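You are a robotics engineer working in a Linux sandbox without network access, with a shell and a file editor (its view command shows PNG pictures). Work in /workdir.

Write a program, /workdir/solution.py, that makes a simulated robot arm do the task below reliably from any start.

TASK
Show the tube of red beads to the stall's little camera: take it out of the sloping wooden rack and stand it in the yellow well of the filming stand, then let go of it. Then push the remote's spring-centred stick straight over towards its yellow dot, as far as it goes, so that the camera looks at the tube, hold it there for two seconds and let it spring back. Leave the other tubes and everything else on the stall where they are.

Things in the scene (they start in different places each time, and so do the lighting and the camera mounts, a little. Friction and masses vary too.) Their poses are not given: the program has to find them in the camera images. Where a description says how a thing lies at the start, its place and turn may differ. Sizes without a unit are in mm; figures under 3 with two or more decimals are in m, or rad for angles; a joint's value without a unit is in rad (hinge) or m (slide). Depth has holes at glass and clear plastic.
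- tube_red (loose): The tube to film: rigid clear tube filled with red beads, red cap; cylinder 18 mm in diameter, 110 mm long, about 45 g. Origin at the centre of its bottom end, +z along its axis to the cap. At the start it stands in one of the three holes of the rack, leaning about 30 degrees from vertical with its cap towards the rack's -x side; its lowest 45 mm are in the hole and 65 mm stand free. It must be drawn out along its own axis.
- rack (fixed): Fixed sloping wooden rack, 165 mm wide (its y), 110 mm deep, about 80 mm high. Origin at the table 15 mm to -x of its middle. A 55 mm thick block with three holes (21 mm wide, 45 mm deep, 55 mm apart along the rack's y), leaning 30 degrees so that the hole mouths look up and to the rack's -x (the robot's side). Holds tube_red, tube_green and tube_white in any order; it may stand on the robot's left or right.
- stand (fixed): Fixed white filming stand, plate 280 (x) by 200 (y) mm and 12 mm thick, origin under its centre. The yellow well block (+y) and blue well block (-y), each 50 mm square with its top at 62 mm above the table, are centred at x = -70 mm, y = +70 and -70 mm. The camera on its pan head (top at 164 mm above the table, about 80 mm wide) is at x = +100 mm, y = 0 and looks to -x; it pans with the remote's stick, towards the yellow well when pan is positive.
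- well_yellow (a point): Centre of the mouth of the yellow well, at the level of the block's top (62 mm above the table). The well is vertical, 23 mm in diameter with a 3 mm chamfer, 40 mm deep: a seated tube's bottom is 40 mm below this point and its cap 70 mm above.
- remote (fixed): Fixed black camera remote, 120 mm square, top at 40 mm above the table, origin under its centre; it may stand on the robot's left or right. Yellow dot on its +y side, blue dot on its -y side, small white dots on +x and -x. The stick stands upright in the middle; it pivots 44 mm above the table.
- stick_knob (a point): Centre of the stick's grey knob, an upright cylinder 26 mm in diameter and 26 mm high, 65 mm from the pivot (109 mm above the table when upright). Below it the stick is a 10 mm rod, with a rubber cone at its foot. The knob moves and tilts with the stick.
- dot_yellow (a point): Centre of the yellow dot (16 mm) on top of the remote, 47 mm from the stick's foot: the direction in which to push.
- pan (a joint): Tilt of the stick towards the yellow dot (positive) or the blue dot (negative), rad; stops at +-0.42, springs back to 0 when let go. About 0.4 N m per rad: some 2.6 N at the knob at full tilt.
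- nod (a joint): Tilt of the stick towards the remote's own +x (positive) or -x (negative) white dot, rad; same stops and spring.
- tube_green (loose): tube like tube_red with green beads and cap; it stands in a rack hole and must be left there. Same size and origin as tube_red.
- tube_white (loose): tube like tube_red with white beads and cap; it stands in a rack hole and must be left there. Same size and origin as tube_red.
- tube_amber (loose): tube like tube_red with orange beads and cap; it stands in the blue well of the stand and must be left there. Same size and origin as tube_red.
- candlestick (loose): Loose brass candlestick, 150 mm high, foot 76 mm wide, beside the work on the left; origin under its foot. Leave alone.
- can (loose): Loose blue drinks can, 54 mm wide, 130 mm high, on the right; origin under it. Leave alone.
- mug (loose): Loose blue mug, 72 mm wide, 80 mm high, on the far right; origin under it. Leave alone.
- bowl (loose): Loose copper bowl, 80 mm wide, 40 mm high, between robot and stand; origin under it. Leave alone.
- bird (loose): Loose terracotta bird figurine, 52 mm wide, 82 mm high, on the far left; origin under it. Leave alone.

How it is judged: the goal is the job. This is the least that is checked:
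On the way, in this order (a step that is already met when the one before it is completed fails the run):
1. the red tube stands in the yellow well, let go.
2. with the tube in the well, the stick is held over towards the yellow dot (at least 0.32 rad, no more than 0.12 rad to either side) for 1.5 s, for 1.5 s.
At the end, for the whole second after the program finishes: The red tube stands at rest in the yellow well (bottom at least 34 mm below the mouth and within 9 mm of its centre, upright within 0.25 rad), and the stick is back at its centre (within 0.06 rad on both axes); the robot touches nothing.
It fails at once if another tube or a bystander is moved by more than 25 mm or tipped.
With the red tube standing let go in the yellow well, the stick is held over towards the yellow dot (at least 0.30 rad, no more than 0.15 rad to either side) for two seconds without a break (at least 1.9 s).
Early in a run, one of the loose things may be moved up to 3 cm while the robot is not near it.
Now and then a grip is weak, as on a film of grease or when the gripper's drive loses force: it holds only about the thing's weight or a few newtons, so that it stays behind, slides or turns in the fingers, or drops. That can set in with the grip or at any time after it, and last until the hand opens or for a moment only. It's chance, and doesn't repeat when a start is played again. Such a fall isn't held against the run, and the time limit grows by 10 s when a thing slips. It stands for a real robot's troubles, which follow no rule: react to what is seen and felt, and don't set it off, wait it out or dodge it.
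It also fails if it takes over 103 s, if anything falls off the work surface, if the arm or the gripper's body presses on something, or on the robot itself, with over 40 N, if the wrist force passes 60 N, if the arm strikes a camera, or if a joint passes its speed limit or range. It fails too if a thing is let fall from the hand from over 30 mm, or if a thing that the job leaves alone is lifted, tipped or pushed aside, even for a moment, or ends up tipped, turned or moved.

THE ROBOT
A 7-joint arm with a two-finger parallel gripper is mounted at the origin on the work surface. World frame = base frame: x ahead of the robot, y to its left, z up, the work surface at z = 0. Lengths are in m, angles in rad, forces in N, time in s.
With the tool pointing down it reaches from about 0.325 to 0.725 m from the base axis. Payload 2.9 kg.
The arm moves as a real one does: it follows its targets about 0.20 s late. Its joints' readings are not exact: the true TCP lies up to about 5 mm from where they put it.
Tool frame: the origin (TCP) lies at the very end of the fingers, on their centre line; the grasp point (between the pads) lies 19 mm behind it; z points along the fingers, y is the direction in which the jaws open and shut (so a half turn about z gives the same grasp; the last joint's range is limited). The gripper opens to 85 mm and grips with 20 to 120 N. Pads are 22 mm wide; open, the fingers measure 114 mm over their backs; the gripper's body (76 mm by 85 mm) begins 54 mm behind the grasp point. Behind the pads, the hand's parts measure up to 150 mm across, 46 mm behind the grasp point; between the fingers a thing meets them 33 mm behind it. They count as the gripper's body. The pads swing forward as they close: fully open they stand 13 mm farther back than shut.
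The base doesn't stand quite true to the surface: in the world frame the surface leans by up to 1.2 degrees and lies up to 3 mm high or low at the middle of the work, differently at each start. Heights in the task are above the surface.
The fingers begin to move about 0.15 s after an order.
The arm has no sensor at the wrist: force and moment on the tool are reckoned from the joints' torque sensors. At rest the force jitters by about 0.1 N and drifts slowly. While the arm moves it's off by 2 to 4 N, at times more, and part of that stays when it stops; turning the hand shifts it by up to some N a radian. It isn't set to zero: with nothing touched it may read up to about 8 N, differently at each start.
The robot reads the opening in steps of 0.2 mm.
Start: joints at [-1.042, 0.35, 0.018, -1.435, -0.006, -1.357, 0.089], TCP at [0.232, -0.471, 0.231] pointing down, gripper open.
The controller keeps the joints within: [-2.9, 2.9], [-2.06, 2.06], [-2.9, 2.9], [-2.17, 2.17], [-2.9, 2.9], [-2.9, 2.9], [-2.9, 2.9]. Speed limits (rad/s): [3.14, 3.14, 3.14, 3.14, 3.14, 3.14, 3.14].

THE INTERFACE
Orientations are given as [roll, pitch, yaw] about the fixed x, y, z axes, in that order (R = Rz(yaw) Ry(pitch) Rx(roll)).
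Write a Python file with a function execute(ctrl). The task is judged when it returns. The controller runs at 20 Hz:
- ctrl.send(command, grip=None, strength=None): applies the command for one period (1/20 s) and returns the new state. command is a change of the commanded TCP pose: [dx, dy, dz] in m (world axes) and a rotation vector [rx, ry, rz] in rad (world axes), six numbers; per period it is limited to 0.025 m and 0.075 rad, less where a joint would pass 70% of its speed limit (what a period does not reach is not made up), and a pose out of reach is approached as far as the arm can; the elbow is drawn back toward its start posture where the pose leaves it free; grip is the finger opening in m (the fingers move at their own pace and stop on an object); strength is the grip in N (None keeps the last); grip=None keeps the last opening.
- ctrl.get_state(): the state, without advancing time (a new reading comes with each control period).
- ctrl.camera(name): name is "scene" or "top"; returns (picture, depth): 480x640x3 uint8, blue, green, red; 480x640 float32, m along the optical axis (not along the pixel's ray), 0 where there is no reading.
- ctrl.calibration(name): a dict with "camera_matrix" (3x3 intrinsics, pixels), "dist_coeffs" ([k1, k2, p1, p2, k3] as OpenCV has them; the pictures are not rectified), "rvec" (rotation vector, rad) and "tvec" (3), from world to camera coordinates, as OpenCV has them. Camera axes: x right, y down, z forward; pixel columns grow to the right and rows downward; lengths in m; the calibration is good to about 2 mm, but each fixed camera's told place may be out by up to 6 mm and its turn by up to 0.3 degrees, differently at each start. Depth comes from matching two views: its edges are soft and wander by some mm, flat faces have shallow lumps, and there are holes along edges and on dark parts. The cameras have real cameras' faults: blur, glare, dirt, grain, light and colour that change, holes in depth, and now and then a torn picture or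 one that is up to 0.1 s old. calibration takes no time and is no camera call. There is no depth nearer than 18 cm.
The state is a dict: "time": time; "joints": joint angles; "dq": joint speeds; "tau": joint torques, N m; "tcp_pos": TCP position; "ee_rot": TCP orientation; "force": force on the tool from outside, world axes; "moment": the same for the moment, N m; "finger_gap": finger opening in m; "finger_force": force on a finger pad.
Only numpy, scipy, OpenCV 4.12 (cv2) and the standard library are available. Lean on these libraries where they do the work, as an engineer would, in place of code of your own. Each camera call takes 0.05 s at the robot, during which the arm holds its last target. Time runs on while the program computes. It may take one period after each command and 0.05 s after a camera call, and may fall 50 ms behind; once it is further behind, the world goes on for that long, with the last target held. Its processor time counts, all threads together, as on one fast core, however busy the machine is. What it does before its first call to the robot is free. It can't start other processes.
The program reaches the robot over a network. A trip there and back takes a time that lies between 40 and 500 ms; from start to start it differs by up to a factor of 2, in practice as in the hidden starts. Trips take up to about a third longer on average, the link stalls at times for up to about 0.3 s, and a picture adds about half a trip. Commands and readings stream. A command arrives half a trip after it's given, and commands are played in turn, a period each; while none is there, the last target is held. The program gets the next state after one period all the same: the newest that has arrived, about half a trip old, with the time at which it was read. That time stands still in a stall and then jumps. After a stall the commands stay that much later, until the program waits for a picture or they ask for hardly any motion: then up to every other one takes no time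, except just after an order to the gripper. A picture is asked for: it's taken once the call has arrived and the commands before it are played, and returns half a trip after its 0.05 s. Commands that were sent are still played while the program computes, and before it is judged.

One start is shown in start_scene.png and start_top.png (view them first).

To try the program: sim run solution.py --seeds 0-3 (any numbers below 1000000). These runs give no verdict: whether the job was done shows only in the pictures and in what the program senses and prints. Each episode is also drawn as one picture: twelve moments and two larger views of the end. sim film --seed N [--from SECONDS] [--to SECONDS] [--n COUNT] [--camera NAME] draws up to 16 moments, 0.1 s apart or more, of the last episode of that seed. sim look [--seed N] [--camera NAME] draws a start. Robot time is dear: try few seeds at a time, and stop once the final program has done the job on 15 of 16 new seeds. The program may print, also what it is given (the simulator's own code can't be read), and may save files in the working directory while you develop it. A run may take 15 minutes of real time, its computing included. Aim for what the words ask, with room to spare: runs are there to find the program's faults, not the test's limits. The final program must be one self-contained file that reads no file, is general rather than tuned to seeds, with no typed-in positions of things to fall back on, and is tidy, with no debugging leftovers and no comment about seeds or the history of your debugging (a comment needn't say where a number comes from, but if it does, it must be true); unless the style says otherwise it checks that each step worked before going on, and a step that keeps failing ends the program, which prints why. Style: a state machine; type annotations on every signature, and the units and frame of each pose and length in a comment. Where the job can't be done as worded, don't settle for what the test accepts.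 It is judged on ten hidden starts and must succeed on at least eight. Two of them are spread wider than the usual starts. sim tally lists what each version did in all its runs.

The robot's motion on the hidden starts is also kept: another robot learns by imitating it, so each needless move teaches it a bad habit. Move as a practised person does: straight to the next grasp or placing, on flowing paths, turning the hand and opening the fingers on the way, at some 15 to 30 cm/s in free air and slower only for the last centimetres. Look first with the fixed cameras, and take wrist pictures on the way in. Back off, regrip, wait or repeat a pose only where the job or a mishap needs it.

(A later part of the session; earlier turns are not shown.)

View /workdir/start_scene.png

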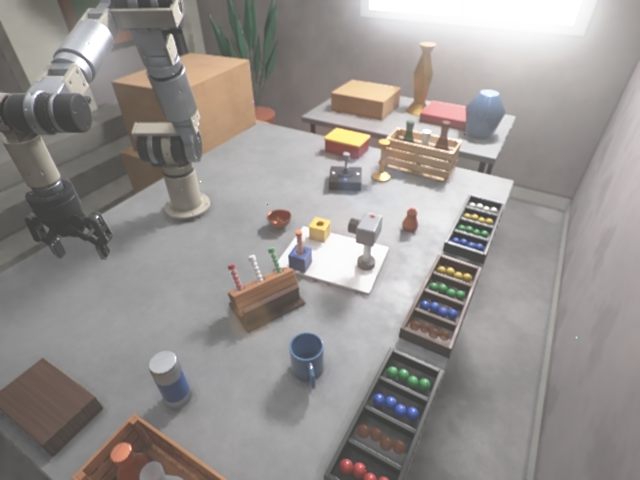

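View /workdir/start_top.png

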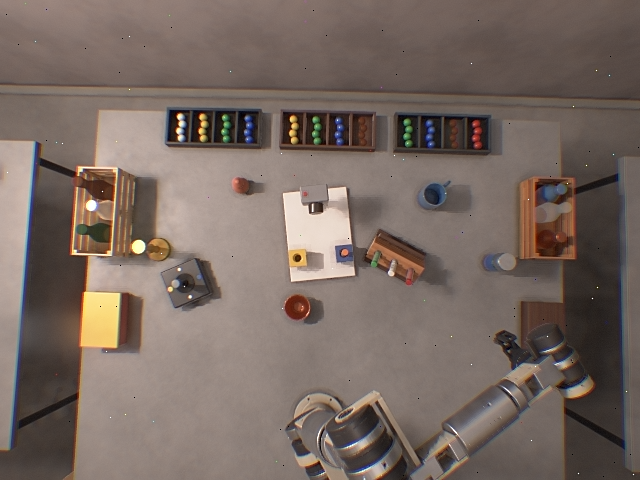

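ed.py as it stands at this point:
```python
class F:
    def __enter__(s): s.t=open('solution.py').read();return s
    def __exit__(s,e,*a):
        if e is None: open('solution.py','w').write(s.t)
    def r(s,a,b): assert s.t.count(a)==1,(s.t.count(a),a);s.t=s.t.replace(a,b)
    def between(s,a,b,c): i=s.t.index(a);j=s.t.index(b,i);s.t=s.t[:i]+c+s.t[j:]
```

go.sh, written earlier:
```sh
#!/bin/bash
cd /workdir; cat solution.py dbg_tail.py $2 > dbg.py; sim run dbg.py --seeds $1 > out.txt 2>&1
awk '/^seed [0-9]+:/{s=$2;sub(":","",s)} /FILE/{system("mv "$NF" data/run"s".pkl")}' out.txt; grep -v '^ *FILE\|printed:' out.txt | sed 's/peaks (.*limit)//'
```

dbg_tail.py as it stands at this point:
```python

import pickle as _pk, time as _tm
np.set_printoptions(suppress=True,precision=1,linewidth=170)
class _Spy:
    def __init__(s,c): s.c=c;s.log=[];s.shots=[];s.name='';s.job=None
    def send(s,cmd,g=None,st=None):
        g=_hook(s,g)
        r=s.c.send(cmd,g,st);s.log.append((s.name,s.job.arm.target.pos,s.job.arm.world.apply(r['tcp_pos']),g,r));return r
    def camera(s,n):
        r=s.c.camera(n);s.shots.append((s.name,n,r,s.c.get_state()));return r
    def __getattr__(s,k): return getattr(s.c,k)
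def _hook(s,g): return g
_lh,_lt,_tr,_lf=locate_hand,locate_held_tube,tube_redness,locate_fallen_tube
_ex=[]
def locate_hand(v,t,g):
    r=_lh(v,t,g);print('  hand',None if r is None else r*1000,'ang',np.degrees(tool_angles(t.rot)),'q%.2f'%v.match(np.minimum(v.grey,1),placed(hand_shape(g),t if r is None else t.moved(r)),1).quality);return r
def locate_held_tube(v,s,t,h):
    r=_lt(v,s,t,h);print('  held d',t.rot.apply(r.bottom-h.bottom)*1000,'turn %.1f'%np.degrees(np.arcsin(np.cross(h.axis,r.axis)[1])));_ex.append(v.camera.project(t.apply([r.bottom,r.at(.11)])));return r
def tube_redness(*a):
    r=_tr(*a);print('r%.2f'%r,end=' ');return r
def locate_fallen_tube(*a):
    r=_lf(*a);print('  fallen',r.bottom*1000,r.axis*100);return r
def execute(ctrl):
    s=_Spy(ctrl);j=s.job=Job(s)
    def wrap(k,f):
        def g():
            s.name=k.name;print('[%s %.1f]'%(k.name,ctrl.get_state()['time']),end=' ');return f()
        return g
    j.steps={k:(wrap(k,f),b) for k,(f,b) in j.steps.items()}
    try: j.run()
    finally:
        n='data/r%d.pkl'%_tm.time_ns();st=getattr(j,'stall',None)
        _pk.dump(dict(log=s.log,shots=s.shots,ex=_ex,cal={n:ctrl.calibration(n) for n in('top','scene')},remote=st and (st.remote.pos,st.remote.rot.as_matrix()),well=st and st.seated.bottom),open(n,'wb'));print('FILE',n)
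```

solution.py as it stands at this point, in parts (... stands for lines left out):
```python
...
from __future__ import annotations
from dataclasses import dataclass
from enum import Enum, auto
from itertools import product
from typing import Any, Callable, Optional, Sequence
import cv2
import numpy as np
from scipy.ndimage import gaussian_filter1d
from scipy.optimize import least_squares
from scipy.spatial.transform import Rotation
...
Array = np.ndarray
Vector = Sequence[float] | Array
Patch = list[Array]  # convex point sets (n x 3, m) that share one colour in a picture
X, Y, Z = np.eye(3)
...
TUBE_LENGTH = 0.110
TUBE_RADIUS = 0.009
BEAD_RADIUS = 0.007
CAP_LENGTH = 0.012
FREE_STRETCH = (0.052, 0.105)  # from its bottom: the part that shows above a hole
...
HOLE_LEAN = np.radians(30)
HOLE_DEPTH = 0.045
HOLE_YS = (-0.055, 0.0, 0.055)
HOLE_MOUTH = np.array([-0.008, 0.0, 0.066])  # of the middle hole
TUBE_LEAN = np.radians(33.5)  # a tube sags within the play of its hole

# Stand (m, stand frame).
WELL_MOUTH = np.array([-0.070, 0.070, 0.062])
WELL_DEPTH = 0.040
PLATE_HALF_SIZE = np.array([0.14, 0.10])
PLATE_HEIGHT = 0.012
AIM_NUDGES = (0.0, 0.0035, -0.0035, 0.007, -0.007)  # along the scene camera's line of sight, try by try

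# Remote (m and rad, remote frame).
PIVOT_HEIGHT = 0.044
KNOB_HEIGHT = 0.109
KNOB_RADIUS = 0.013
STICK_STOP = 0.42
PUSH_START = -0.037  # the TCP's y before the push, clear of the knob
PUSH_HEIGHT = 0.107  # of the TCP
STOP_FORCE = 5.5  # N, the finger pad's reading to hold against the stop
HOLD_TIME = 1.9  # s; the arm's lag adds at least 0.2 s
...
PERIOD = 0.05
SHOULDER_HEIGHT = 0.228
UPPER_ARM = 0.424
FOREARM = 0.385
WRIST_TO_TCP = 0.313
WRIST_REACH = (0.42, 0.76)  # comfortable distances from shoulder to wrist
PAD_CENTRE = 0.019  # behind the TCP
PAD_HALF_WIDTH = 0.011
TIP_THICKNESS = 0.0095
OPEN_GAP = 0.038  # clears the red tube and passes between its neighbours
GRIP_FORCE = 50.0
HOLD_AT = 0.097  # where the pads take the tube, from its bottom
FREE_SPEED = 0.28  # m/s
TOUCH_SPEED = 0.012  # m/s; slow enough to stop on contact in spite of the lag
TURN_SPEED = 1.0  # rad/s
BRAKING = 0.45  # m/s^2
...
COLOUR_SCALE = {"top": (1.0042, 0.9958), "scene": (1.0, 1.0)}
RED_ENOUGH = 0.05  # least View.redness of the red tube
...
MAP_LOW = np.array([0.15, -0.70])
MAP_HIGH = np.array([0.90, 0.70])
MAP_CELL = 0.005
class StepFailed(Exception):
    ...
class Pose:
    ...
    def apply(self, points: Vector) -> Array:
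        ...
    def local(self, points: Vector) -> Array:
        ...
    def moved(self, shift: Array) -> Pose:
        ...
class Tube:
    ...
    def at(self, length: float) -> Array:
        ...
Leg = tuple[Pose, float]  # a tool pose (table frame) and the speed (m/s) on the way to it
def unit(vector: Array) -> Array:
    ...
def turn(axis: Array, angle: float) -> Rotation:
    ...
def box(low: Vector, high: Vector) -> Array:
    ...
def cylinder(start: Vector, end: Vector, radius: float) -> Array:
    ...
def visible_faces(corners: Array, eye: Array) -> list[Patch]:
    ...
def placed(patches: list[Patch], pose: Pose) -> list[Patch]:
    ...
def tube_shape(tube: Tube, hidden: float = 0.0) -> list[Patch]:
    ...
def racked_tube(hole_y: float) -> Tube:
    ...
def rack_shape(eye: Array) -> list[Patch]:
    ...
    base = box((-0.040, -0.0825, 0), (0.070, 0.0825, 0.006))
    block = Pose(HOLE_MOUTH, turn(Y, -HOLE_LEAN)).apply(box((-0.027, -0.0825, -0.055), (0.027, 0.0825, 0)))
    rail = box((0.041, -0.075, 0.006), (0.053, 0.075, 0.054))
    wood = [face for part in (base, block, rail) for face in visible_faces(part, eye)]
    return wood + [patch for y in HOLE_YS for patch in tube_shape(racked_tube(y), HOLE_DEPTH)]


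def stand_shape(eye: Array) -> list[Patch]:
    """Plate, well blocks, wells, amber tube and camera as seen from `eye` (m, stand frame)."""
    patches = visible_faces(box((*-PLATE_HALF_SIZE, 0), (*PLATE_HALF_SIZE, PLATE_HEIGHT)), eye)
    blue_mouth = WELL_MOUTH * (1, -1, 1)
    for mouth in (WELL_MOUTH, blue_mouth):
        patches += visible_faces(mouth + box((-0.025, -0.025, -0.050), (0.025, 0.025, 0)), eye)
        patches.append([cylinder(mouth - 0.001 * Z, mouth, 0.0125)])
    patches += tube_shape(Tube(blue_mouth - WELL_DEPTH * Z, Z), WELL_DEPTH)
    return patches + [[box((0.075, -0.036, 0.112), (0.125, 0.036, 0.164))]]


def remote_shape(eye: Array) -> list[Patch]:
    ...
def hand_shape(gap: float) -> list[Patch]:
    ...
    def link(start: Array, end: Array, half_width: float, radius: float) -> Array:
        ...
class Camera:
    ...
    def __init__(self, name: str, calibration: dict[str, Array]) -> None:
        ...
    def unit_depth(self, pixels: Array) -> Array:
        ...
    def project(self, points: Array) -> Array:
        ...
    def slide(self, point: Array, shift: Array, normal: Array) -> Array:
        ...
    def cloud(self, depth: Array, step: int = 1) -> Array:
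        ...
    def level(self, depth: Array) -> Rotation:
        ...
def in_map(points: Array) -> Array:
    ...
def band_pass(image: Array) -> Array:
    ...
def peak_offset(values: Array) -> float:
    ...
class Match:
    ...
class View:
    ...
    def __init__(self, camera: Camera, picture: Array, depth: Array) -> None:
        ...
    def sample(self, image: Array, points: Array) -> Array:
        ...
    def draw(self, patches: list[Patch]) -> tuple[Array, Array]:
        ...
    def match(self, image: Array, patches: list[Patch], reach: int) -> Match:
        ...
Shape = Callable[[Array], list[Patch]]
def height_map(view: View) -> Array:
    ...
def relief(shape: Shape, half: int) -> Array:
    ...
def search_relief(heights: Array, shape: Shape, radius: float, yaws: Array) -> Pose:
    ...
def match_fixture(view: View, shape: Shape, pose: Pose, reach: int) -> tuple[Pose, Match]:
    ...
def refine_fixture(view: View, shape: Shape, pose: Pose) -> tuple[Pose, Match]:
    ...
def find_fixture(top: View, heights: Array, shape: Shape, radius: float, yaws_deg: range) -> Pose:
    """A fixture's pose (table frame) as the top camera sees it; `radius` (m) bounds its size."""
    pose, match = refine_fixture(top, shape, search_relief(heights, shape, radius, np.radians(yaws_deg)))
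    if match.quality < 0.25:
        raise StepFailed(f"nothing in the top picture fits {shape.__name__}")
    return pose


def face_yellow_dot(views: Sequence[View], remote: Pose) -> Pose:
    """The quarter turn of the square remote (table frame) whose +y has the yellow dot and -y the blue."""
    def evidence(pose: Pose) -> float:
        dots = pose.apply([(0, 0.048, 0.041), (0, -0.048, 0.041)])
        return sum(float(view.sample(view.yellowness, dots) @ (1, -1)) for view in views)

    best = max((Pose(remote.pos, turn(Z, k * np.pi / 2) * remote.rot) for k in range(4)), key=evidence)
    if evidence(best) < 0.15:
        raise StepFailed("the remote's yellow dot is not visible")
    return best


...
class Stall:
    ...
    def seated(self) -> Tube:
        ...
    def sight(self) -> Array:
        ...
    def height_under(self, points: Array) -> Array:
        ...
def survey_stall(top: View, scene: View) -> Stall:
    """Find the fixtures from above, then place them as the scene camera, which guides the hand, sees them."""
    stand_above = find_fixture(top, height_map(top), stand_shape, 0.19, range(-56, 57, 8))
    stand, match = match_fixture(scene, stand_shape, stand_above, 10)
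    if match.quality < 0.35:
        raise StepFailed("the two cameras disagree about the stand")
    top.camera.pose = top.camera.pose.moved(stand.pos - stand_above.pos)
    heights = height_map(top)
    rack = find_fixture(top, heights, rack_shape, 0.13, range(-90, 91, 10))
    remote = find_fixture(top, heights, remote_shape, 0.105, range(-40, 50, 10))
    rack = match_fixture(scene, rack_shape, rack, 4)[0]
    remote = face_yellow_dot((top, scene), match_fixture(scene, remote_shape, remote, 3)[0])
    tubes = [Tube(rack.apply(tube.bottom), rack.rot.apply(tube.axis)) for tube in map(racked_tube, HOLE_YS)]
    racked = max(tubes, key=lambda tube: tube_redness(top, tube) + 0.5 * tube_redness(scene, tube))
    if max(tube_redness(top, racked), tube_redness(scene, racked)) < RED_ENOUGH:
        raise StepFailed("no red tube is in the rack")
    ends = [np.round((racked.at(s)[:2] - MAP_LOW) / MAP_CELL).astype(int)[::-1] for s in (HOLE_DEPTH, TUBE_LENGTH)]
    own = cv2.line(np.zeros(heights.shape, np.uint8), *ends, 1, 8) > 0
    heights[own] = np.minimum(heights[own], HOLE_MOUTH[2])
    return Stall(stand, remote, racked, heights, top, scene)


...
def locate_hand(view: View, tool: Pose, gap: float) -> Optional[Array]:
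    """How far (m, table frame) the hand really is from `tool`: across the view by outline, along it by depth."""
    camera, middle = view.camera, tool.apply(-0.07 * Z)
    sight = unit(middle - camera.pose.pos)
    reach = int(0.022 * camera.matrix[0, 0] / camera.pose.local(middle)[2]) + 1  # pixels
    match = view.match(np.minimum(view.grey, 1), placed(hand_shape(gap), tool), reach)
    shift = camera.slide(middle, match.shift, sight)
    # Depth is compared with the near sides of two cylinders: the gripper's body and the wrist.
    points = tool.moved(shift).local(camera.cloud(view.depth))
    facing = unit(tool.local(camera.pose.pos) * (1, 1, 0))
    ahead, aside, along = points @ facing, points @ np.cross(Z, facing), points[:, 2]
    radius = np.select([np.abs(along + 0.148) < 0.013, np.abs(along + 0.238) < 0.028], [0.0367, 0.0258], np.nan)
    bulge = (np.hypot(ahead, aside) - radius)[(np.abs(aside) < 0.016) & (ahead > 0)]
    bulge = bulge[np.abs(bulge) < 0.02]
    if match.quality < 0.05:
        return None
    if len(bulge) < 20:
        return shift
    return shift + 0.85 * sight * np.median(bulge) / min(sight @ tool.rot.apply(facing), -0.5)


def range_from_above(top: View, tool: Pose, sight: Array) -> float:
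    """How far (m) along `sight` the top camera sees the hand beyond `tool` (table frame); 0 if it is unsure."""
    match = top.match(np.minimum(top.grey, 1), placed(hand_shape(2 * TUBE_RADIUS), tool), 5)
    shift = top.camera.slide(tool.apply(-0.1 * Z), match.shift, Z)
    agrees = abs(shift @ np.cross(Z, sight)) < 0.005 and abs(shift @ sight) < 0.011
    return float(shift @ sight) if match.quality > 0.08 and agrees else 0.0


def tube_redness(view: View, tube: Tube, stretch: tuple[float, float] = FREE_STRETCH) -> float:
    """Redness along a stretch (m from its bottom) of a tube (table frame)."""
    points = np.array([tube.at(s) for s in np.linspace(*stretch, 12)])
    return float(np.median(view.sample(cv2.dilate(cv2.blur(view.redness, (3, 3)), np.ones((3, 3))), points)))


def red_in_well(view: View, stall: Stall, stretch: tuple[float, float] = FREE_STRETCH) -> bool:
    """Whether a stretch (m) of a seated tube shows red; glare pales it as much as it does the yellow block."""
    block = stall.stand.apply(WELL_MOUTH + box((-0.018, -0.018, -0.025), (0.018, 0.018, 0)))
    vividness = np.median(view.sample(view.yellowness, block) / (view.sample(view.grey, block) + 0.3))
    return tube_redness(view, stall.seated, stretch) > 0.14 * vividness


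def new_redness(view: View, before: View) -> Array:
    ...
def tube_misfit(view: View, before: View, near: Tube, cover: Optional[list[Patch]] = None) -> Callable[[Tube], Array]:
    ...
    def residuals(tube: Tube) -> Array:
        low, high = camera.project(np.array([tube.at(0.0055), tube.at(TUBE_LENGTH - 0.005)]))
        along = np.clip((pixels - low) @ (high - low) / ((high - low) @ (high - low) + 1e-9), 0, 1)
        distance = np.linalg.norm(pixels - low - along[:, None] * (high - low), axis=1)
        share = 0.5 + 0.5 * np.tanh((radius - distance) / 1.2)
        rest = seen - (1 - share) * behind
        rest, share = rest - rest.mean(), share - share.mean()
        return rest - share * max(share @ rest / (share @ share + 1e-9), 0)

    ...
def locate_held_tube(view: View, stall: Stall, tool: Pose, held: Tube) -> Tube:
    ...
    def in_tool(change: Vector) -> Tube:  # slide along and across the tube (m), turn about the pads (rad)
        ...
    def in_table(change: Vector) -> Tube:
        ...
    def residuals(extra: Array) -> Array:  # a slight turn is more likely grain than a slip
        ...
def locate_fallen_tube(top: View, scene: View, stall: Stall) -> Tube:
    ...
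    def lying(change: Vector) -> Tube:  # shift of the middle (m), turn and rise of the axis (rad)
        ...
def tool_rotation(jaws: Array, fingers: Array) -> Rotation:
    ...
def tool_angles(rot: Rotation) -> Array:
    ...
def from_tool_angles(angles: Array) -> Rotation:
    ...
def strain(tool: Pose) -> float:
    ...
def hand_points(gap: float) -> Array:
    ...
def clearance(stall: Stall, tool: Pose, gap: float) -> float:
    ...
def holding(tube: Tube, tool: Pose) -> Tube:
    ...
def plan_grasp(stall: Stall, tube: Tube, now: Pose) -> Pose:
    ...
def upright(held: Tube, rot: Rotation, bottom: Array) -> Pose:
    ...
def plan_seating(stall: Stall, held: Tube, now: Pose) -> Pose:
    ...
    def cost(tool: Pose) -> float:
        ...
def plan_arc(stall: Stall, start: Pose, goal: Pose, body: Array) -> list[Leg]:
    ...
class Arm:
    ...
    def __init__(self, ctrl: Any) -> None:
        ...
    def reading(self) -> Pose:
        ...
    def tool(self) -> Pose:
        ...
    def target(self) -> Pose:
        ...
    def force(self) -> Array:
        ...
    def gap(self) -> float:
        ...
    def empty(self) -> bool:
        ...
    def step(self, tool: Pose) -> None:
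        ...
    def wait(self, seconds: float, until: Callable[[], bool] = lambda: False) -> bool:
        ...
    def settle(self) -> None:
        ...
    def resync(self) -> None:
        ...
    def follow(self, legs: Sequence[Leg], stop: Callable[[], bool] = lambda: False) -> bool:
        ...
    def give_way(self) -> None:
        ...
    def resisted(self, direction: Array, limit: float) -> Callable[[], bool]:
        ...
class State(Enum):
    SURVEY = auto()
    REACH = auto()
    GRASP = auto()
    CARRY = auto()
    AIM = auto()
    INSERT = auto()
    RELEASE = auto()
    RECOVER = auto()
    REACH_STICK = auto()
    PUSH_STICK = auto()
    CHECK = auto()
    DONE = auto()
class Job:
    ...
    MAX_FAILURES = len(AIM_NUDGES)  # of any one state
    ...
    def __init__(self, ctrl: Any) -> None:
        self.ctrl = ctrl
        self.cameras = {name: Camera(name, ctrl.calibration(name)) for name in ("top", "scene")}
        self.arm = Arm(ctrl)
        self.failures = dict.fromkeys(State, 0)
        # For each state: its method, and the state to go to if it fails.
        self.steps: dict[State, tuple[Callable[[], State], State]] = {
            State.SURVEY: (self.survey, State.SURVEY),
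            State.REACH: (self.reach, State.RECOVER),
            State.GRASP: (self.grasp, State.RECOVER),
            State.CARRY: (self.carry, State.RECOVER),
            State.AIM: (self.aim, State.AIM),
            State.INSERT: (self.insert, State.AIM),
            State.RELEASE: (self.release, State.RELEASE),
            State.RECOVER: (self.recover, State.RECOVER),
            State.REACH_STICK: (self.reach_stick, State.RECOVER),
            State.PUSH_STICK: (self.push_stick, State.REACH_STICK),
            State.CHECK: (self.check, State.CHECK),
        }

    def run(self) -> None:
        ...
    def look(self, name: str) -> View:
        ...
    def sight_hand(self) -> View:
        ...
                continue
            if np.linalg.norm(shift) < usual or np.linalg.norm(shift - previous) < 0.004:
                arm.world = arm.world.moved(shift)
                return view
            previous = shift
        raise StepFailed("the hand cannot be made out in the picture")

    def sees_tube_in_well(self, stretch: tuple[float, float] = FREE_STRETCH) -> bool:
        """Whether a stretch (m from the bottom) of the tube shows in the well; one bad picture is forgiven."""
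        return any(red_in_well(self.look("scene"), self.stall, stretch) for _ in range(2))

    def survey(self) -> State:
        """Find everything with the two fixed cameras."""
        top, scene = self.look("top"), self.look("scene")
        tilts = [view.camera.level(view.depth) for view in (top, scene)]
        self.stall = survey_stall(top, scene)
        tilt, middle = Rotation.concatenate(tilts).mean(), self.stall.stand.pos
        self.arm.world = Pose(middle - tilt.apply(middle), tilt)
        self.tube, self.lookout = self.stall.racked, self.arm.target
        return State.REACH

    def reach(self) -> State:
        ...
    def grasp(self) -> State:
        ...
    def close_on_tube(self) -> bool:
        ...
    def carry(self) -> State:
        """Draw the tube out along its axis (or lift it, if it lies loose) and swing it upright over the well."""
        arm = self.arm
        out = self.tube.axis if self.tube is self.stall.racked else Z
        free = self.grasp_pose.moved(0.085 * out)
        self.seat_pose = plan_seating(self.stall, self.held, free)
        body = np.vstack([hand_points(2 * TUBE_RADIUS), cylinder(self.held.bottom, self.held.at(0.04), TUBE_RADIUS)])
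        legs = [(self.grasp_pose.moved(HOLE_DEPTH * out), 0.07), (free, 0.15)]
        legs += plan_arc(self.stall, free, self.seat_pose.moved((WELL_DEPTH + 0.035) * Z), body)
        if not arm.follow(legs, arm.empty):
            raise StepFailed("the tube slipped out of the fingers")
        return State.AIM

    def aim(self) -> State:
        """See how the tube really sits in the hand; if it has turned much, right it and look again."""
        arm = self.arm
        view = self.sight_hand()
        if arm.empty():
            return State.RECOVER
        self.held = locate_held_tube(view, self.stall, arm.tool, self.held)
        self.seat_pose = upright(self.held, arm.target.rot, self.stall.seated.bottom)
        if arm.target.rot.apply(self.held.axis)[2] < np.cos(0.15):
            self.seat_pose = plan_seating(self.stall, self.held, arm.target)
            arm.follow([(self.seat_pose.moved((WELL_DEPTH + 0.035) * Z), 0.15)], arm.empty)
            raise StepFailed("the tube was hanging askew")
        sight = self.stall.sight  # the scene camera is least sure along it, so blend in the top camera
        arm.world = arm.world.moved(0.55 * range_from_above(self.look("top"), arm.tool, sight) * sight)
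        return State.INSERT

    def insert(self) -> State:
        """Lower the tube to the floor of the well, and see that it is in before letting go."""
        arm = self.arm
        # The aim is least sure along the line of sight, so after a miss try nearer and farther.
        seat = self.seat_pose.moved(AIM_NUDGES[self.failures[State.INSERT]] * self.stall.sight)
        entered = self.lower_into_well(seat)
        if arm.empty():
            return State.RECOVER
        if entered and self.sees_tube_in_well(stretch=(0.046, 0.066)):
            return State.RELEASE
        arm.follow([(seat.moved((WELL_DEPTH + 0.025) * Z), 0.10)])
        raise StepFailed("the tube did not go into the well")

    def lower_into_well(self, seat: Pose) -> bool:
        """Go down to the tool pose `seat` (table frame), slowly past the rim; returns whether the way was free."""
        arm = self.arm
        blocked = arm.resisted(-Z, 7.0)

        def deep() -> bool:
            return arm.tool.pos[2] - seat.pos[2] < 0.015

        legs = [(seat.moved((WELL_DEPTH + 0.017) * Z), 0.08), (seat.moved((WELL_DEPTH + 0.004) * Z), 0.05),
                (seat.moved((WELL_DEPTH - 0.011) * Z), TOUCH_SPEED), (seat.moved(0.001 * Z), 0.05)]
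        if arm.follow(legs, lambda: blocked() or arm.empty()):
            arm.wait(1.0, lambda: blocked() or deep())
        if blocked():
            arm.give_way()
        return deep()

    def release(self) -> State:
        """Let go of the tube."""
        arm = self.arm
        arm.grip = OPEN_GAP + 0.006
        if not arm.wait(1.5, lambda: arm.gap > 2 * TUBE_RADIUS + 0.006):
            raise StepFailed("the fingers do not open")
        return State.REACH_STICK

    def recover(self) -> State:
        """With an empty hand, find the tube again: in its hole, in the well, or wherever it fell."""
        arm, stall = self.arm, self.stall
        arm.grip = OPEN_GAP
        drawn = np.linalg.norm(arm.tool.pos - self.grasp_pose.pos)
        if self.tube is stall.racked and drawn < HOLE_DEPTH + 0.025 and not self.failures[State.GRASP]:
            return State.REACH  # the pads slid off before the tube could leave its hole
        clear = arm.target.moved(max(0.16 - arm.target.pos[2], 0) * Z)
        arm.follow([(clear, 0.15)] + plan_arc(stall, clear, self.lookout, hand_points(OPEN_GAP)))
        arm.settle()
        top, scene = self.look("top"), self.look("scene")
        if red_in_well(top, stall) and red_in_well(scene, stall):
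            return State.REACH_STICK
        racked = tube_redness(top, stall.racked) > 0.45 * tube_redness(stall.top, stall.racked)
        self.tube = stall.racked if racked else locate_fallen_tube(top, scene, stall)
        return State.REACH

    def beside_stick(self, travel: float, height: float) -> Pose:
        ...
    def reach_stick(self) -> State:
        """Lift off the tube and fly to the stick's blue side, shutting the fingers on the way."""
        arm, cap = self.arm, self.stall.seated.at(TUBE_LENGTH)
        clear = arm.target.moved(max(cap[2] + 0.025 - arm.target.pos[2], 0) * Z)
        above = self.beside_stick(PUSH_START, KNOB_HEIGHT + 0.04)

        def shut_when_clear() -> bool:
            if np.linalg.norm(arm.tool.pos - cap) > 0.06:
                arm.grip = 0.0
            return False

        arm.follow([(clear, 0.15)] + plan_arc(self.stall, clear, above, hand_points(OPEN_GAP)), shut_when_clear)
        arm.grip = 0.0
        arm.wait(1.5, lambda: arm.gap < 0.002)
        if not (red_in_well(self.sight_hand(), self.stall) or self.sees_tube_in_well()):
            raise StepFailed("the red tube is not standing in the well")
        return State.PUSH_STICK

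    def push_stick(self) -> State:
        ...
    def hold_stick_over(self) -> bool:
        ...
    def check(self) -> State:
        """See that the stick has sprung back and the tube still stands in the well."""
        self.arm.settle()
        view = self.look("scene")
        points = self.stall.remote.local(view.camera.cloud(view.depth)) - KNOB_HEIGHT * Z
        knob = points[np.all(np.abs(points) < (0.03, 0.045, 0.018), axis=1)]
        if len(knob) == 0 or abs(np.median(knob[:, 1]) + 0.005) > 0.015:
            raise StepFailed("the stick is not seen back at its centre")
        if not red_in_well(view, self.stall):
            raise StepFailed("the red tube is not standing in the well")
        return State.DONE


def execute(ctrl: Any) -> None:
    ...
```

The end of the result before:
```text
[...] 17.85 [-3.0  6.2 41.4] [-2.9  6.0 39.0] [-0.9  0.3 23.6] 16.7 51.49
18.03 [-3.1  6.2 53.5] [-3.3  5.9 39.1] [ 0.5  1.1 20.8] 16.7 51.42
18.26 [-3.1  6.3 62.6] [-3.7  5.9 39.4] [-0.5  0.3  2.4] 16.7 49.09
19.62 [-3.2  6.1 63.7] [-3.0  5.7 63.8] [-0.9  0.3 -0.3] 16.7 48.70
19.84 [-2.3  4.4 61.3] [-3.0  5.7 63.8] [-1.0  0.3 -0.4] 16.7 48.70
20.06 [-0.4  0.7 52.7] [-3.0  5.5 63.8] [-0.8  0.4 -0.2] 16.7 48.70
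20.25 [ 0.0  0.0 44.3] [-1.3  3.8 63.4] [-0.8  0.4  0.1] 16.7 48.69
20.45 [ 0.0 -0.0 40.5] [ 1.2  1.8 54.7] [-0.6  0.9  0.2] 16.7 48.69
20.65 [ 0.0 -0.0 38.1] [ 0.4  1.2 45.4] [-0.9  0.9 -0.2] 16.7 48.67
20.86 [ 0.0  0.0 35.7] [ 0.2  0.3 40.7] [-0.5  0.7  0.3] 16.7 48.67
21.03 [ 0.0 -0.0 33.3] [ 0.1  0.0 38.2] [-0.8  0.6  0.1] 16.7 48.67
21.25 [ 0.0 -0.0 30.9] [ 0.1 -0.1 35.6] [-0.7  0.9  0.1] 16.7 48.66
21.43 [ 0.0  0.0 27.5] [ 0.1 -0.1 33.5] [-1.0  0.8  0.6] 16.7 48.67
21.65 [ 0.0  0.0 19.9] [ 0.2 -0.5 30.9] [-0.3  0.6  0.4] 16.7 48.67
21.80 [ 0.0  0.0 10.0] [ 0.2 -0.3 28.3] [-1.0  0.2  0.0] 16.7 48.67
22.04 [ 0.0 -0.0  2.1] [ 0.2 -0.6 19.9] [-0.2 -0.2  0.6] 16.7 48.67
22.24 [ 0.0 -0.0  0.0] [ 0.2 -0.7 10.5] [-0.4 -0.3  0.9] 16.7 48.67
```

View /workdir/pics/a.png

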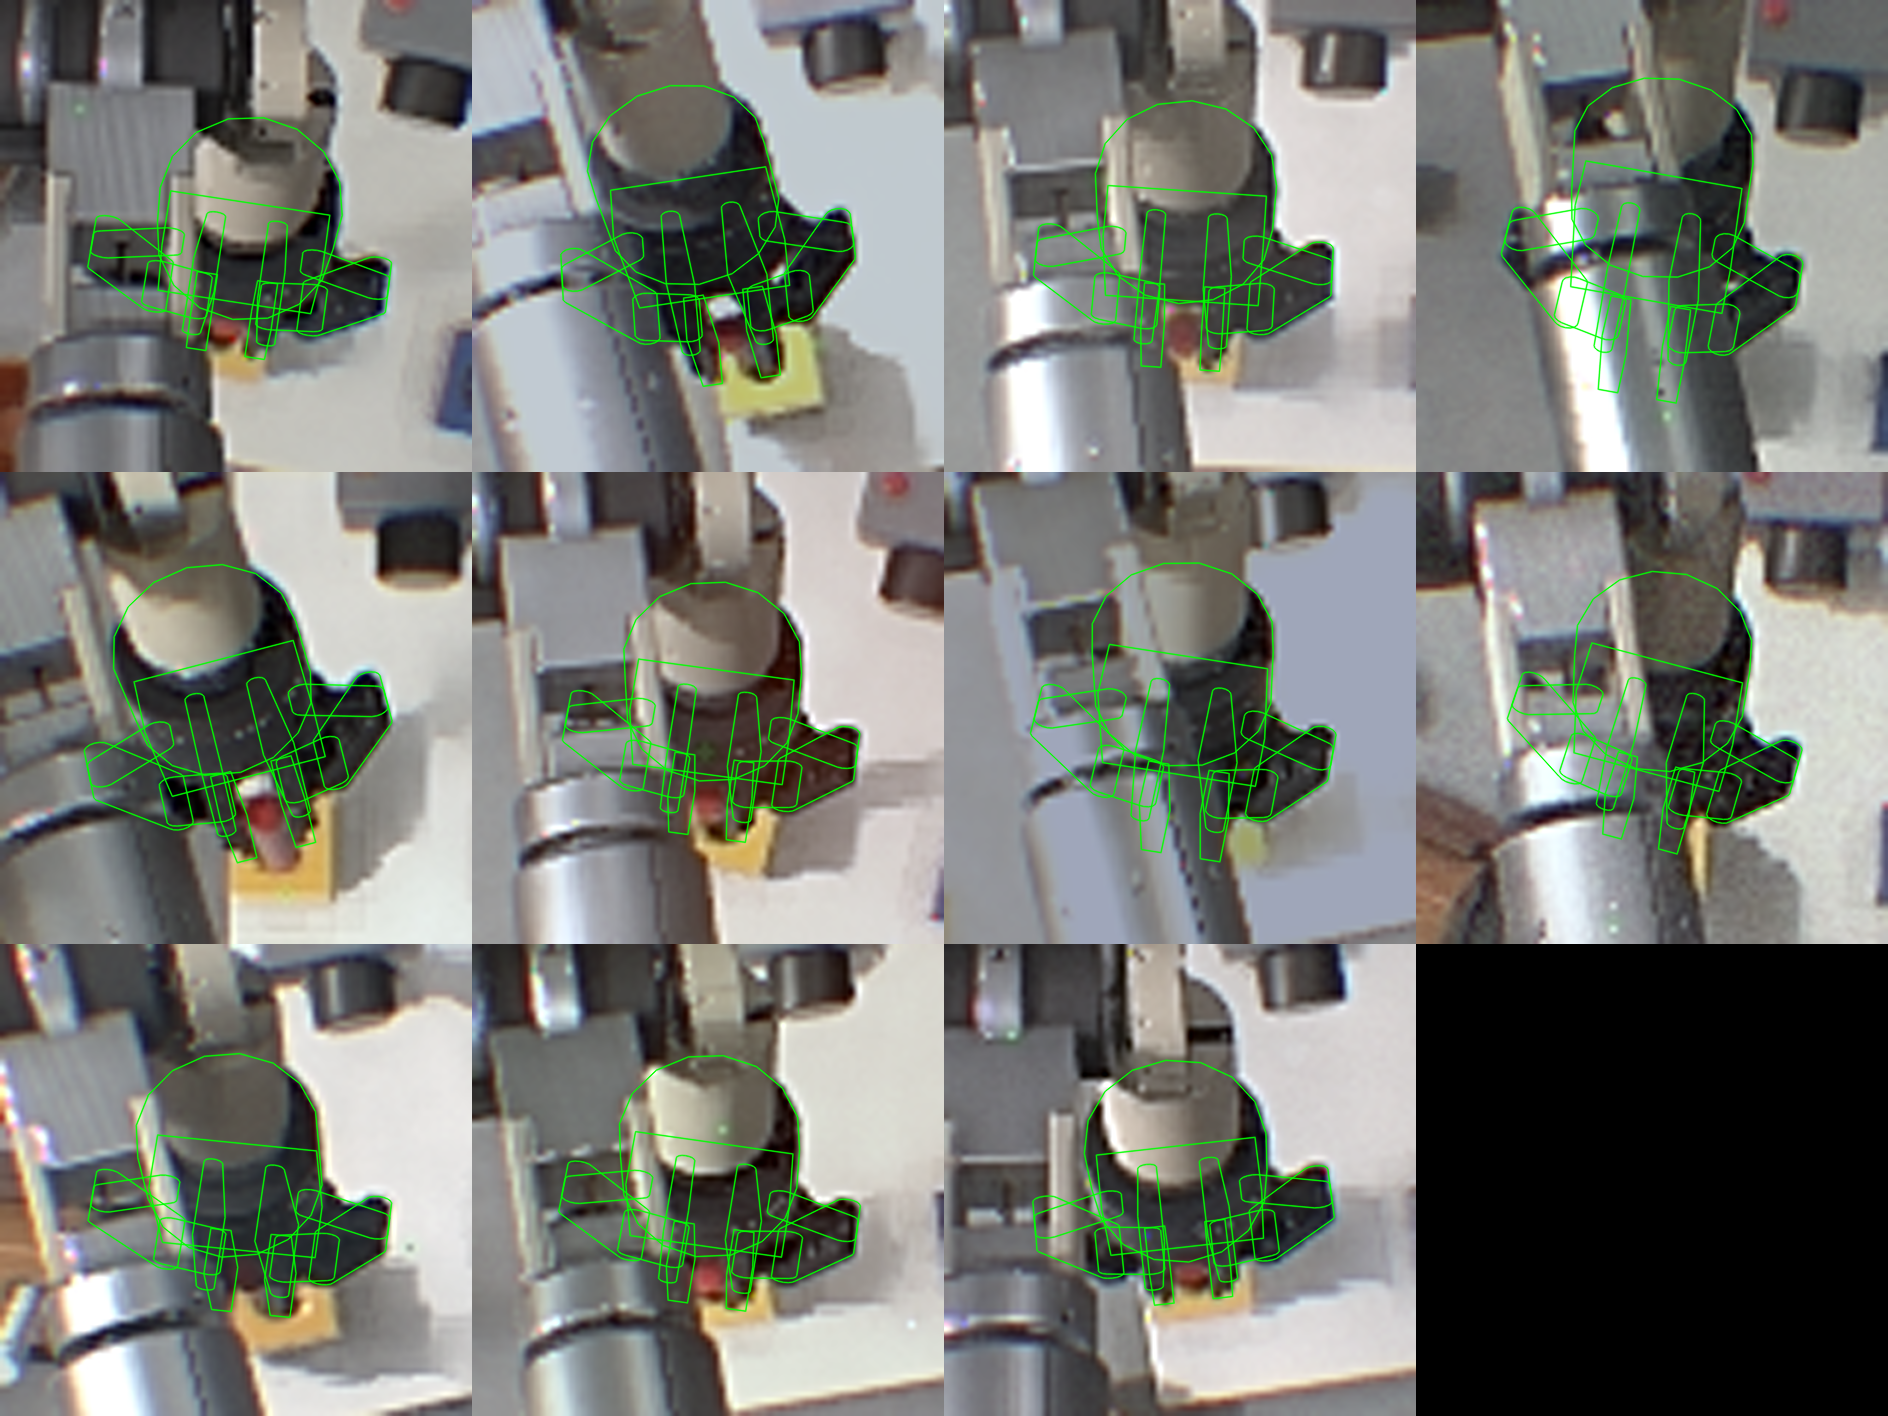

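```bash
cd /workdir; python3 - <<'E'
from ed import F
with F() as f:
    f.between("def range_from_above(","def tube_redness(","")
    f.between("        sight = self.stall.sight  # the scene","        return State.INSERT","")
    f.r("[0.0367, 0.0258]","[0.0372, 0.0260]")
    f.between("def stand_shape(","    patches += tube_shape(Tube(blue",'''def well_shape(eye: Array, mouth: Array = WELL_MOUTH) -> list[Patch]:
    """A well's block and opening as seen from `eye` (m, stand frame, as is `mouth`)."""
    block = mouth + box((-0.025, -0.025, -0.050), (0.025, 0.025, 0))
    return visible_faces(block, eye) + [[cylinder(mouth - 0.001 * Z, mouth, 0.0125)]]


def stand_shape(eye: Array) -> list[Patch]:
    """Plate, wells, amber tube and camera as seen from `eye` (m, stand frame)."""
    blue_mouth = WELL_MOUTH * (1, -1, 1)
    patches = visible_faces(box((*-PLATE_HALF_SIZE, 0), (*PLATE_HALF_SIZE, PLATE_HEIGHT)), eye)
    patches += well_shape(eye) + well_shape(eye, blue_mouth)
''')
    f.r("    top.camera.pose = top.camera.pose.moved(stand.pos","    # The yellow well needs the most precision, so its own edges have the last word.\n    stand = match_fixture(scene, well_shape, stand, 2)[0]\n    stand_above = match_fixture(top, well_shape, stand_above, 2)[0]\n    top.camera.pose = top.camera.pose.moved(stand.pos")
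    f.r("match.quality < 0.35","match.quality < 0.25");f.r("    if match.quality < 0.25:\n        raise StepFailed(f","    if match.quality < 0.2:\n        raise StepFailed(f")
    f.r("evidence(best) < 0.15","evidence(best) < 0.08")
    f.between("def red_in_well(","    block = stall.stand",'''def red_in_well(view: View, stall: Stall, in_hand: bool = False) -> bool:
    """Whether red shows above the yellow well, judged against the block, which glare pales just as much.

    The hand hides and shades most of a tube that it still holds.
    """
    stretch, share = ((0.046, 0.066), 0.12) if in_hand else (FREE_STRETCH, 0.3)
''')
    f.r("> 0.14 * vividness","> share * max(vividness, 0.08)")
    f.between("    def sees_tube_in_well(","    def survey(",'''    def confirm_tube_stands(self, scene: View) -> None:
        """Check the well in the scene picture, or from above if it is hidden there or has something red behind it."""
        seen = red_in_well(scene, self.stall) and not red_in_well(self.stall.scene, self.stall)
        if not seen and not red_in_well(self.look("top"), self.stall):
            raise StepFailed("the red tube is not seen standing in the well")

''')
    f.r("self.sees_tube_in_well(stretch=(0.046, 0.066))",'any(red_in_well(self.look("scene"), self.stall, in_hand=True) for _ in range(2))')
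    f.between("        if not (red_in_well(self.sight_hand()","        return State.PUSH_STICK","        view = self.sight_hand()\n        if not self.tube_stands:\n            self.confirm_tube_stands(view)\n            self.tube_stands = True\n")
    f.between("        if not red_in_well(view, self.stall):","        return State.DONE","        self.confirm_tube_stands(view)\n")
    f.r("red_in_well(scene, stall):\n","red_in_well(scene, stall):\n            self.tube_stands = True\n")
    f.r("        self.failures = dict.fromkeys(State, 0)\n","        self.failures = dict.fromkeys(State, 0)\n        self.tube_stands = False  # seen in the well after being let go\n")
    f.between("    def lower_into_well(","    def release(",'''    def lower_into_well(self, seat: Pose) -> bool:
        """Go down to the tool pose `seat` (table frame), slowly past the rim; returns whether the tube went in."""
        arm = self.arm
        blocked = arm.resisted(-Z, 6.0)

        def deep() -> bool:
            return arm.tool.pos[2] - seat.pos[2] < 0.015

        def descend(legs: list[Leg]) -> None:
            if arm.follow(legs, lambda: blocked() or arm.empty()):
                arm.wait(1.0, lambda: blocked() or deep())
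            if blocked():
                arm.give_way()

        descend([(seat.moved((WELL_DEPTH + 0.017) * Z), 0.08), (seat.moved((WELL_DEPTH + 0.004) * Z), 0.05),
                 (seat.moved((WELL_DEPTH - 0.011) * Z), TOUCH_SPEED), (seat, 0.05)])
        if not deep() and not arm.empty() and self.stir_off_rim():
            descend([(Pose(np.append(arm.tool.pos[:2], seat.pos[2]), seat.rot), 1.5 * TOUCH_SPEED)])
        return deep()

    def stir_off_rim(self) -> bool:
        """Friction holds the tube on the chamfer: circle under a light load; returns whether it sank in."""
        arm, centre, rim = self.arm, self.arm.target, self.arm.tool.pos[2]
        for time in np.arange(0, 3.5, PERIOD):
            sunk = rim - arm.tool.pos[2]
            if sunk > 0.0045:
                return True
            radius, angle = min(0.012 * time, 0.006), 2 * np.pi * time / 1.2
            arm.step(centre.moved(np.array([radius * np.cos(angle), radius * np.sin(angle), -sunk - 0.002])))
        return False

''')
    f.r("(0.0, 0.0035, -0.0035, 0.007, -0.007)","(0.0, 0.004, -0.004, 0.008, -0.008)")
E
sed -i 's/s.shots.append((s.name,n,r,s.c.get_state()))/len(s.shots)<14 and s.shots.append((s.name,n,r,s.c.get_state()))/; s/^    r=_tr(\*a);print.*/    return _tr(*a)/' dbg_tail.py
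cat >> dbg_tail.py <<'E'
_st=Job.stir_off_rim
def _stir(j):
    t=j.arm.state['time'];z=(j.arm.tool.pos-j.seat_pose.pos)[2];r=_st(j);print('STIR',r,'%.1fs z%.1f'%(j.arm.state['time']-t,z*1e3),(j.arm.tool.pos-j.seat_pose.pos)*1e3);return r
Job.stir_off_rim=_stir
E
cat > f_miss.py <<'E'
_i=Job.insert;_m=[0]
def insert(j):
    _m[0]+=1;a=j.stall.remote.pos[0]*1e5
    if _m[0]==1: o=.0045*np.array([np.cos(a),np.sin(a),0]);print('off',o*1e3);j.seat_pose=j.seat_pose.moved(o)
    return _i(j)
Job.insert=insert;Job.reach_stick=lambda j:State.DONE
E
./go.sh 29-32 f_miss.py; ./go.sh 21,25,26
```

```text
seed 29: ran (27.67 s, 0.55 s of it while the program computed)
  : {'wrist_N': 37.78, 'joint_speed': 0.46}
    [SURVEY 0.0] [REACH 1.0]   hand [ 6.2 -4.5  1.6] ang [-23.4 -13.6  -0.4] q0.25
    [GRASP 6.5] [CARRY 8.5] [AIM 11.3]   hand [1.9 0.9 1.7] ang [-3.6 20.   0.1] q0.16
      held d [-0.9  0.1 -3.4] turn 0.6
    [INSERT 12.3] off [ 2.5 -3.8  0. ]
    STIR False 3.5s z33.5 [-3.7 -0.7 33.2]
    INSERT failed: the tube did not go into the well.
    [AIM 18.9]   hand [ 0.3 -0.4 -1.9] ang [-3.7 20.8 -0.1] q0.16
      held d [ 1.4 -0.1  6.2] turn 0.5
    [INSERT 19.6] STIR True 1.2s z37.1 [-5.4  2.6 32.6]
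    [RELEASE 25.6] [REACH_STICK 26.1] Done: the red tube stands in the yellow well and has been shown to the camera.
seed 30: ran (28.88 s, 0.45 s of it while the program computed)
  : {'wrist_N': 25.23, 'joint_speed': 0.34}
    [SURVEY 0.0] [REACH 0.9]   hand [-2.2  9.9  2. ] ang [ 3.  -6.6 -0.4] q0.27
    [GRASP 5.6] [CARRY 7.5] [AIM 9.9]   hand [2.7 1.1 2.3] ang [ 3.3 26.8  0. ] q0.31
      held d [ 2.8  0.2 -3.7] turn 1.0
    [INSERT 10.6] off [ 0.8 -4.4  0. ]
    STIR False 3.5s z35.8 [-3.1 -0.5 35.5]
    INSERT failed: the tube did not go into the well.
    [AIM 17.0]   hand [ 1.4 -2.2  0.6] ang [ 3.2 27.9 -0.1] q0.43
      held d [0.3 0.  6.8] turn -0.3
    [INSERT 17.5] STIR False 3.5s z43.0 [-3.9  3.9 42.8]
    INSERT failed: the tube did not go into the well.
    [AIM 23.3]   hand [ 0.2 -0.2  0.2] ang [ 3.2 27.6  0. ] q0.34
      held d [0.2 0.  0.5] turn 0.7
    [INSERT 23.9] [RELEASE 27.0] [REACH_STICK 27.4] Done: the red tube stands in the yellow well and has been shown to the camera.
seed 31: ran (19.38 s, 0.52 s of it while the program computed)
  : {'wrist_N': 25.94, 'joint_speed': 0.43}
    [SURVEY 0.0] [REACH 1.0]   hand [-3.8  2.8 -0.4] ang [  4.4 -13.8  -0. ] q0.42
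    [GRASP 4.4] [CARRY 6.4] [AIM 10.3]   hand [-3.3  6.6  3.2] ang [ 4.8 20.3  0.1] q0.38
      hand [-3.2  6.6  3.4] ang [ 4.8 20.2  0.1] q0.36
      held d [ 0.3  0.  -4.1] turn -0.2
    [INSERT 12.0] off [-4.3 -1.3  0. ]
    STIR True 0.4s z35.5 [ 0.6  0.8 31. ]
    [RELEASE 17.4] [REACH_STICK 17.8] Done: the red tube stands in the yellow well and has been shown to the camera.
seed 32: ran (26.19 s, 0.55 s of it while the program computed)
  : {'wrist_N': 26.55, 'joint_speed': 0.27}
    [SURVEY 0.0] [REACH 1.1]   hand [-1.8  0.4 -3.4] ang [-11.7  -6.9  -0.3] q0.42
    [GRASP 4.9] [CARRY 6.9] [AIM 9.9]   hand [-0.6 -0.9  4. ] ang [-11.6  26.8  -0.1] q0.24
      held d [-1.4  0.3 -2.6] turn 0.9
    [INSERT 11.1] off [-1.8 -4.1  0. ]
    STIR False 3.5s z37.8 [-2.6  0.6 37.4]
    INSERT failed: the tube did not go into the well.
    [AIM 17.5]   hand [-0.3  1.2 -2.6] ang [-11.4  27.7   0. ] q0.27
      held d [ 0.2 -0.   6.2] turn 0.6
    [INSERT 18.4] STIR True 1.0s z38.6 [-1.8  5.8 33.8]
    [RELEASE 24.0] [REACH_STICK 24.6] Done: the red tube stands in the yellow well and has been shown to the camera.
seed 29 drawn, picture: /workdir/pics/film_45_29.png
seed 30 drawn, picture: /workdir/pics/film_45_30.png
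seed 31 drawn, picture: /workdir/pics/film_45_31.png
seed 32 drawn, picture: /workdir/pics/film_45_32.png
4 run
seed 21: ran (29.82 s, 0.46 s of it while the program computed)
  : {'wrist_N': 18.78, 'joint_speed': 0.52}
    [SURVEY 0.0] [REACH 0.8]   hand [-4.   0.6  1.4] ang [  3.2 -10.   -0.1] q0.20
    [GRASP 6.2] [CARRY 8.1] [AIM 11.4]   hand [ 4.9  1.6 -0. ] ang [ 3.1 23.5 -0. ] q0.35
      held d [ 0.9  0.1 -1.4] turn 1.0
    [INSERT 12.9] [RELEASE 16.2] [REACH_STICK 16.5]   hand [ 0.7 -0.8 -5.2] ang [-26.7  -0.    0. ] q0.40
    [PUSH_STICK 20.7] [CHECK 27.5] Done: the red tube stands in the yellow well and has been shown to the camera.
seed 25: ran (28.35 s, 0.53 s of it while the program computed)
  : {'wrist_N': 20.28, 'joint_speed': 0.38}
    [SURVEY 0.0] [REACH 1.1]   hand [-1.1  0.8  1.9] ang [-26.2 -13.7  -0.4] q0.35
    [GRASP 6.0] [CARRY 8.2] [AIM 10.8]   hand [0.6 1.4 2.6] ang [-16.4  20.    0. ] q0.29
      held d [ 5.7 -1.7 -1.5] turn 3.2
    [INSERT 11.9] [RELEASE 15.2] [REACH_STICK 15.7]   hand [ 0.9 -0.6 -1.5] ang [20.3  0.  -0. ] q0.39
    [PUSH_STICK 19.4] [CHECK 26.1] Done: the red tube stands in the yellow well and has been shown to the camera.
seed 26: ran (28.41 s, 0.55 s of it while the program computed)
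  : {'wrist_N': 17.55, 'joint_speed': 0.32}
    [SURVEY 0.0] [REACH 1.0]   hand [-2.8  1.4  4.5] ang [ -4.5 -13.6  -0.4] q0.18
    [GRASP 6.4] [CARRY 8.4] [AIM 11.1]   hand [3.2 3.2 3.1] ang [-4.8 20.1 -0. ] q0.24
      held d [ 4.2 -0.4 -2.7] turn 3.0
    [INSERT 11.9] [RELEASE 15.2] [REACH_STICK 15.7]   hand [ 2.8  1.4 -4.4] ang [-23.3   0.   -0. ] q0.41
    [PUSH_STICK 19.2] [CHECK 26.1] Done: the red tube stands in the yellow well and has been shown to the camera.
seed 21 drawn, picture: /workdir/pics/film_48_21.png
seed 25 drawn, picture: /workdir/pics/film_48_25.png
seed 26 drawn, picture: /workdir/pics/film_48_26.png
3 run
```

```bash
cd /workdir; python3 - <<'E'
from ed import F
with F() as f:
    f.r("tube.at(0.0055), tube","tube.at(0.003), tube")
    f.r("np.arange(0, 3.5, PERIOD)","np.arange(0, 2.8, PERIOD)")
    f.r("(WELL_DEPTH + 0.004) * Z), 0.05)","(WELL_DEPTH + 0.005) * Z), 0.05)")
    f.t=f.t.replace("(WELL_DEPTH + 0.025) * Z","HOVER * Z").replace("(WELL_DEPTH + 0.035) * Z","HOVER * Z")
    f.r("WELL_DEPTH = 0.040\n","WELL_DEPTH = 0.040\nHOVER = WELL_DEPTH + 0.040  # a tube this far above its seat shows clear of the yellow block\n")
E
./go.sh 12,14,33,34 f_drop.py
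```

```text
seed 12: ran (52.63 s, 0.72 s of it while the program computed)
  : {'wrist_N': 24.07, 'joint_speed': 0.76}
    [SURVEY 0.0] [REACH 1.2]   hand [-1.   6.   0.9] ang [-20.7 -10.2  -0.1] q0.44
    [GRASP 5.2] [CARRY 7.3] [AIM 10.2]   hand [-0.4 -0.6  3.4] ang [-10.7  23.4  -0. ] q0.09
    [RECOVER 11.2]   fallen [211.6 134.2   9. ] [19.6 98.1  0. ]
    [REACH 16.4]   hand [-2.4  2.8 -5.4] ang [78.8 36.   0. ] q0.60
    [GRASP 21.6] [CARRY 26.3] [AIM 29.5]   hand [ 0.5 -0.8  1.5] ang [ 58.6 -54.    0.1] q0.22
      held d [ 1.5  2.5 -1.4] turn -1.4
    [INSERT 31.2] STIR True 2.1s z39.8 [ 3.   5.4 34. ]
    [RELEASE 38.5] [REACH_STICK 39.0]   hand [-1.1  2.  -0.6] ang [-13.3 -10.8   9.7] q0.15
    [PUSH_STICK 43.4] [CHECK 50.0] Done: the red tube stands in the yellow well and has been shown to the camera.
seed 14: stopped at 28.29 s: the arm or the gripper's body pressed on something with over 40 N (arm upper2 on table_c0) (28.29 s, 0.44 s of it while the program computed)
  : {'wrist_N': 12.65, 'joint_speed': 0.62}
    /workdir/dbg.py:716: UserWarning: Gimbal lock detected. Setting third angle to zero since it is not possible to uniquely determine all angles.
      return strain(tool) + crowding + edge_on + 0.1 * abs(tool_angles(tool.rot)[0] - tool_angles(now.rot)[0])
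    /workdir/dbg.py:719: UserWarning: Gimbal lock detected. Setting third angle to zero since it is not possible to uniquely determine all angles.
      return min((Pose(bottom - rot.apply(held.bottom), rot) for rot in rots), key=cost)
    /workdir/dbg.py:994: UserWarning: Gimbal lock detected. Setting third angle to zero since it is not possible to uniquely determine all angles.
      legs += plan_arc(self.stall, free, self.seat_pose.moved(HOVER * Z), body)
    /workdir/dbg.py:995: UserWarning: Gimbal lock detected. Setting third angle to zero since it is not possible to uniquely determine all angles.
      if not arm.follow(legs, arm.empty):
    [SURVEY 0.0] [REACH 0.9]   hand [0.8 4.2 1.2] ang [-146.8   13.4   -0.3] q0.30
    [GRASP 4.4] [CARRY 6.2] CARRY failed: the tube slipped out of the fingers.
    [RECOVER 9.8]   fallen [500.8 149.6   9. ] [54.7 83.7  0. ]
    [REACH 14.5]   hand [-3.9 -0.9  0.5] ang [56.9  0.   0.1] q0.08
    [GRASP 19.6] [CARRY 24.4] 
seed 33: ran (60.68 s, 0.53 s of it while the program computed)
  : {'wrist_N': 3.94, 'joint_speed': 0.44}
    [SURVEY 0.0] [REACH 0.9]   hand [0.6 3.1 2.5] ang [ -5.3 -13.7  -0.1] q0.43
    [GRASP 3.5] [CARRY 5.5] CARRY failed: the tube slipped out of the fingers.
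    [RECOVER 8.6] [REACH 13.4]   hand [ 0.3 -0.1 -0.1] ang [ -5.4 -13.4   0. ] q0.42
    [GRASP 16.3] GRASP failed: the fingers get no firm hold of the tube.
    [RECOVER 19.9] [REACH 23.4]   hand [ 0.2 -0.   0.1] ang [ -5.4 -13.4  -0. ] q0.42
    [GRASP 25.9] GRASP failed: the fingers get no firm hold of the tube.
    [RECOVER 29.5] [REACH 33.2]   hand [-0.1  0.1 -0.2] ang [ -5.4 -13.4  -0. ] q0.42
    [GRASP 35.7] GRASP failed: the fingers get no firm hold of the tube.
    [RECOVER 39.3] [REACH 42.9]   hand [ 0.1 -0.2  0.1] ang [ -5.4 -13.4   0. ] q0.43
    [GRASP 45.4] GRASP failed: the fingers get no firm hold of the tube.
    [RECOVER 49.2] [REACH 53.0]   hand [0.2 0.1 0.2] ang [ -5.4 -13.4  -0. ] q0.42
    [GRASP 55.5] Giving up, GRASP keeps failing: the fingers get no firm hold of the tube.
seed 34: ran (49.37 s, 0.57 s of it while the program computed)
  : {'wrist_N': 24.23, 'joint_speed': 0.76}
    [SURVEY 0.0] [REACH 1.1]   hand [-3.  -3.7  1.6] ang [ -3.4 -10.4  -0.4] q0.20
    [GRASP 6.7] [CARRY 8.7] CARRY failed: the tube slipped out of the fingers.
    [RECOVER 11.7]   fallen [369.   35.9   9. ] [96.2 27.3  0. ]
    [REACH 16.6]   hand [3.9 2.5 5.2] ang [15.8  9.  -0. ] q0.38
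    [GRASP 21.2] [CARRY 25.9] [AIM 29.1]   hand [-0.4 -1.3 -3. ] ang [ 50.2 -77.6   4.8] q0.19
      held d [-0.8 -1.  -2.7] turn 0.3
    [INSERT 30.4] STIR True 0.3s z33.8 [-2.4  2.2 26.4]
    [RELEASE 35.6] [REACH_STICK 36.1]   hand [ 4.2  2.4 -1.1] ang [27.2  2.4 -0.3] q0.37
    [PUSH_STICK 40.5] [CHECK 46.9] Done: the red tube stands in the yellow well and has been shown to the camera.
seed 12 drawn, picture: /workdir/pics/film_52_12.png
seed 14 drawn, picture: /workdir/pics/film_52_14.png
seed 33 drawn, picture: /workdir/pics/film_52_33.png
seed 34 drawn, picture: /workdir/pics/film_52_34.png
4 run
```

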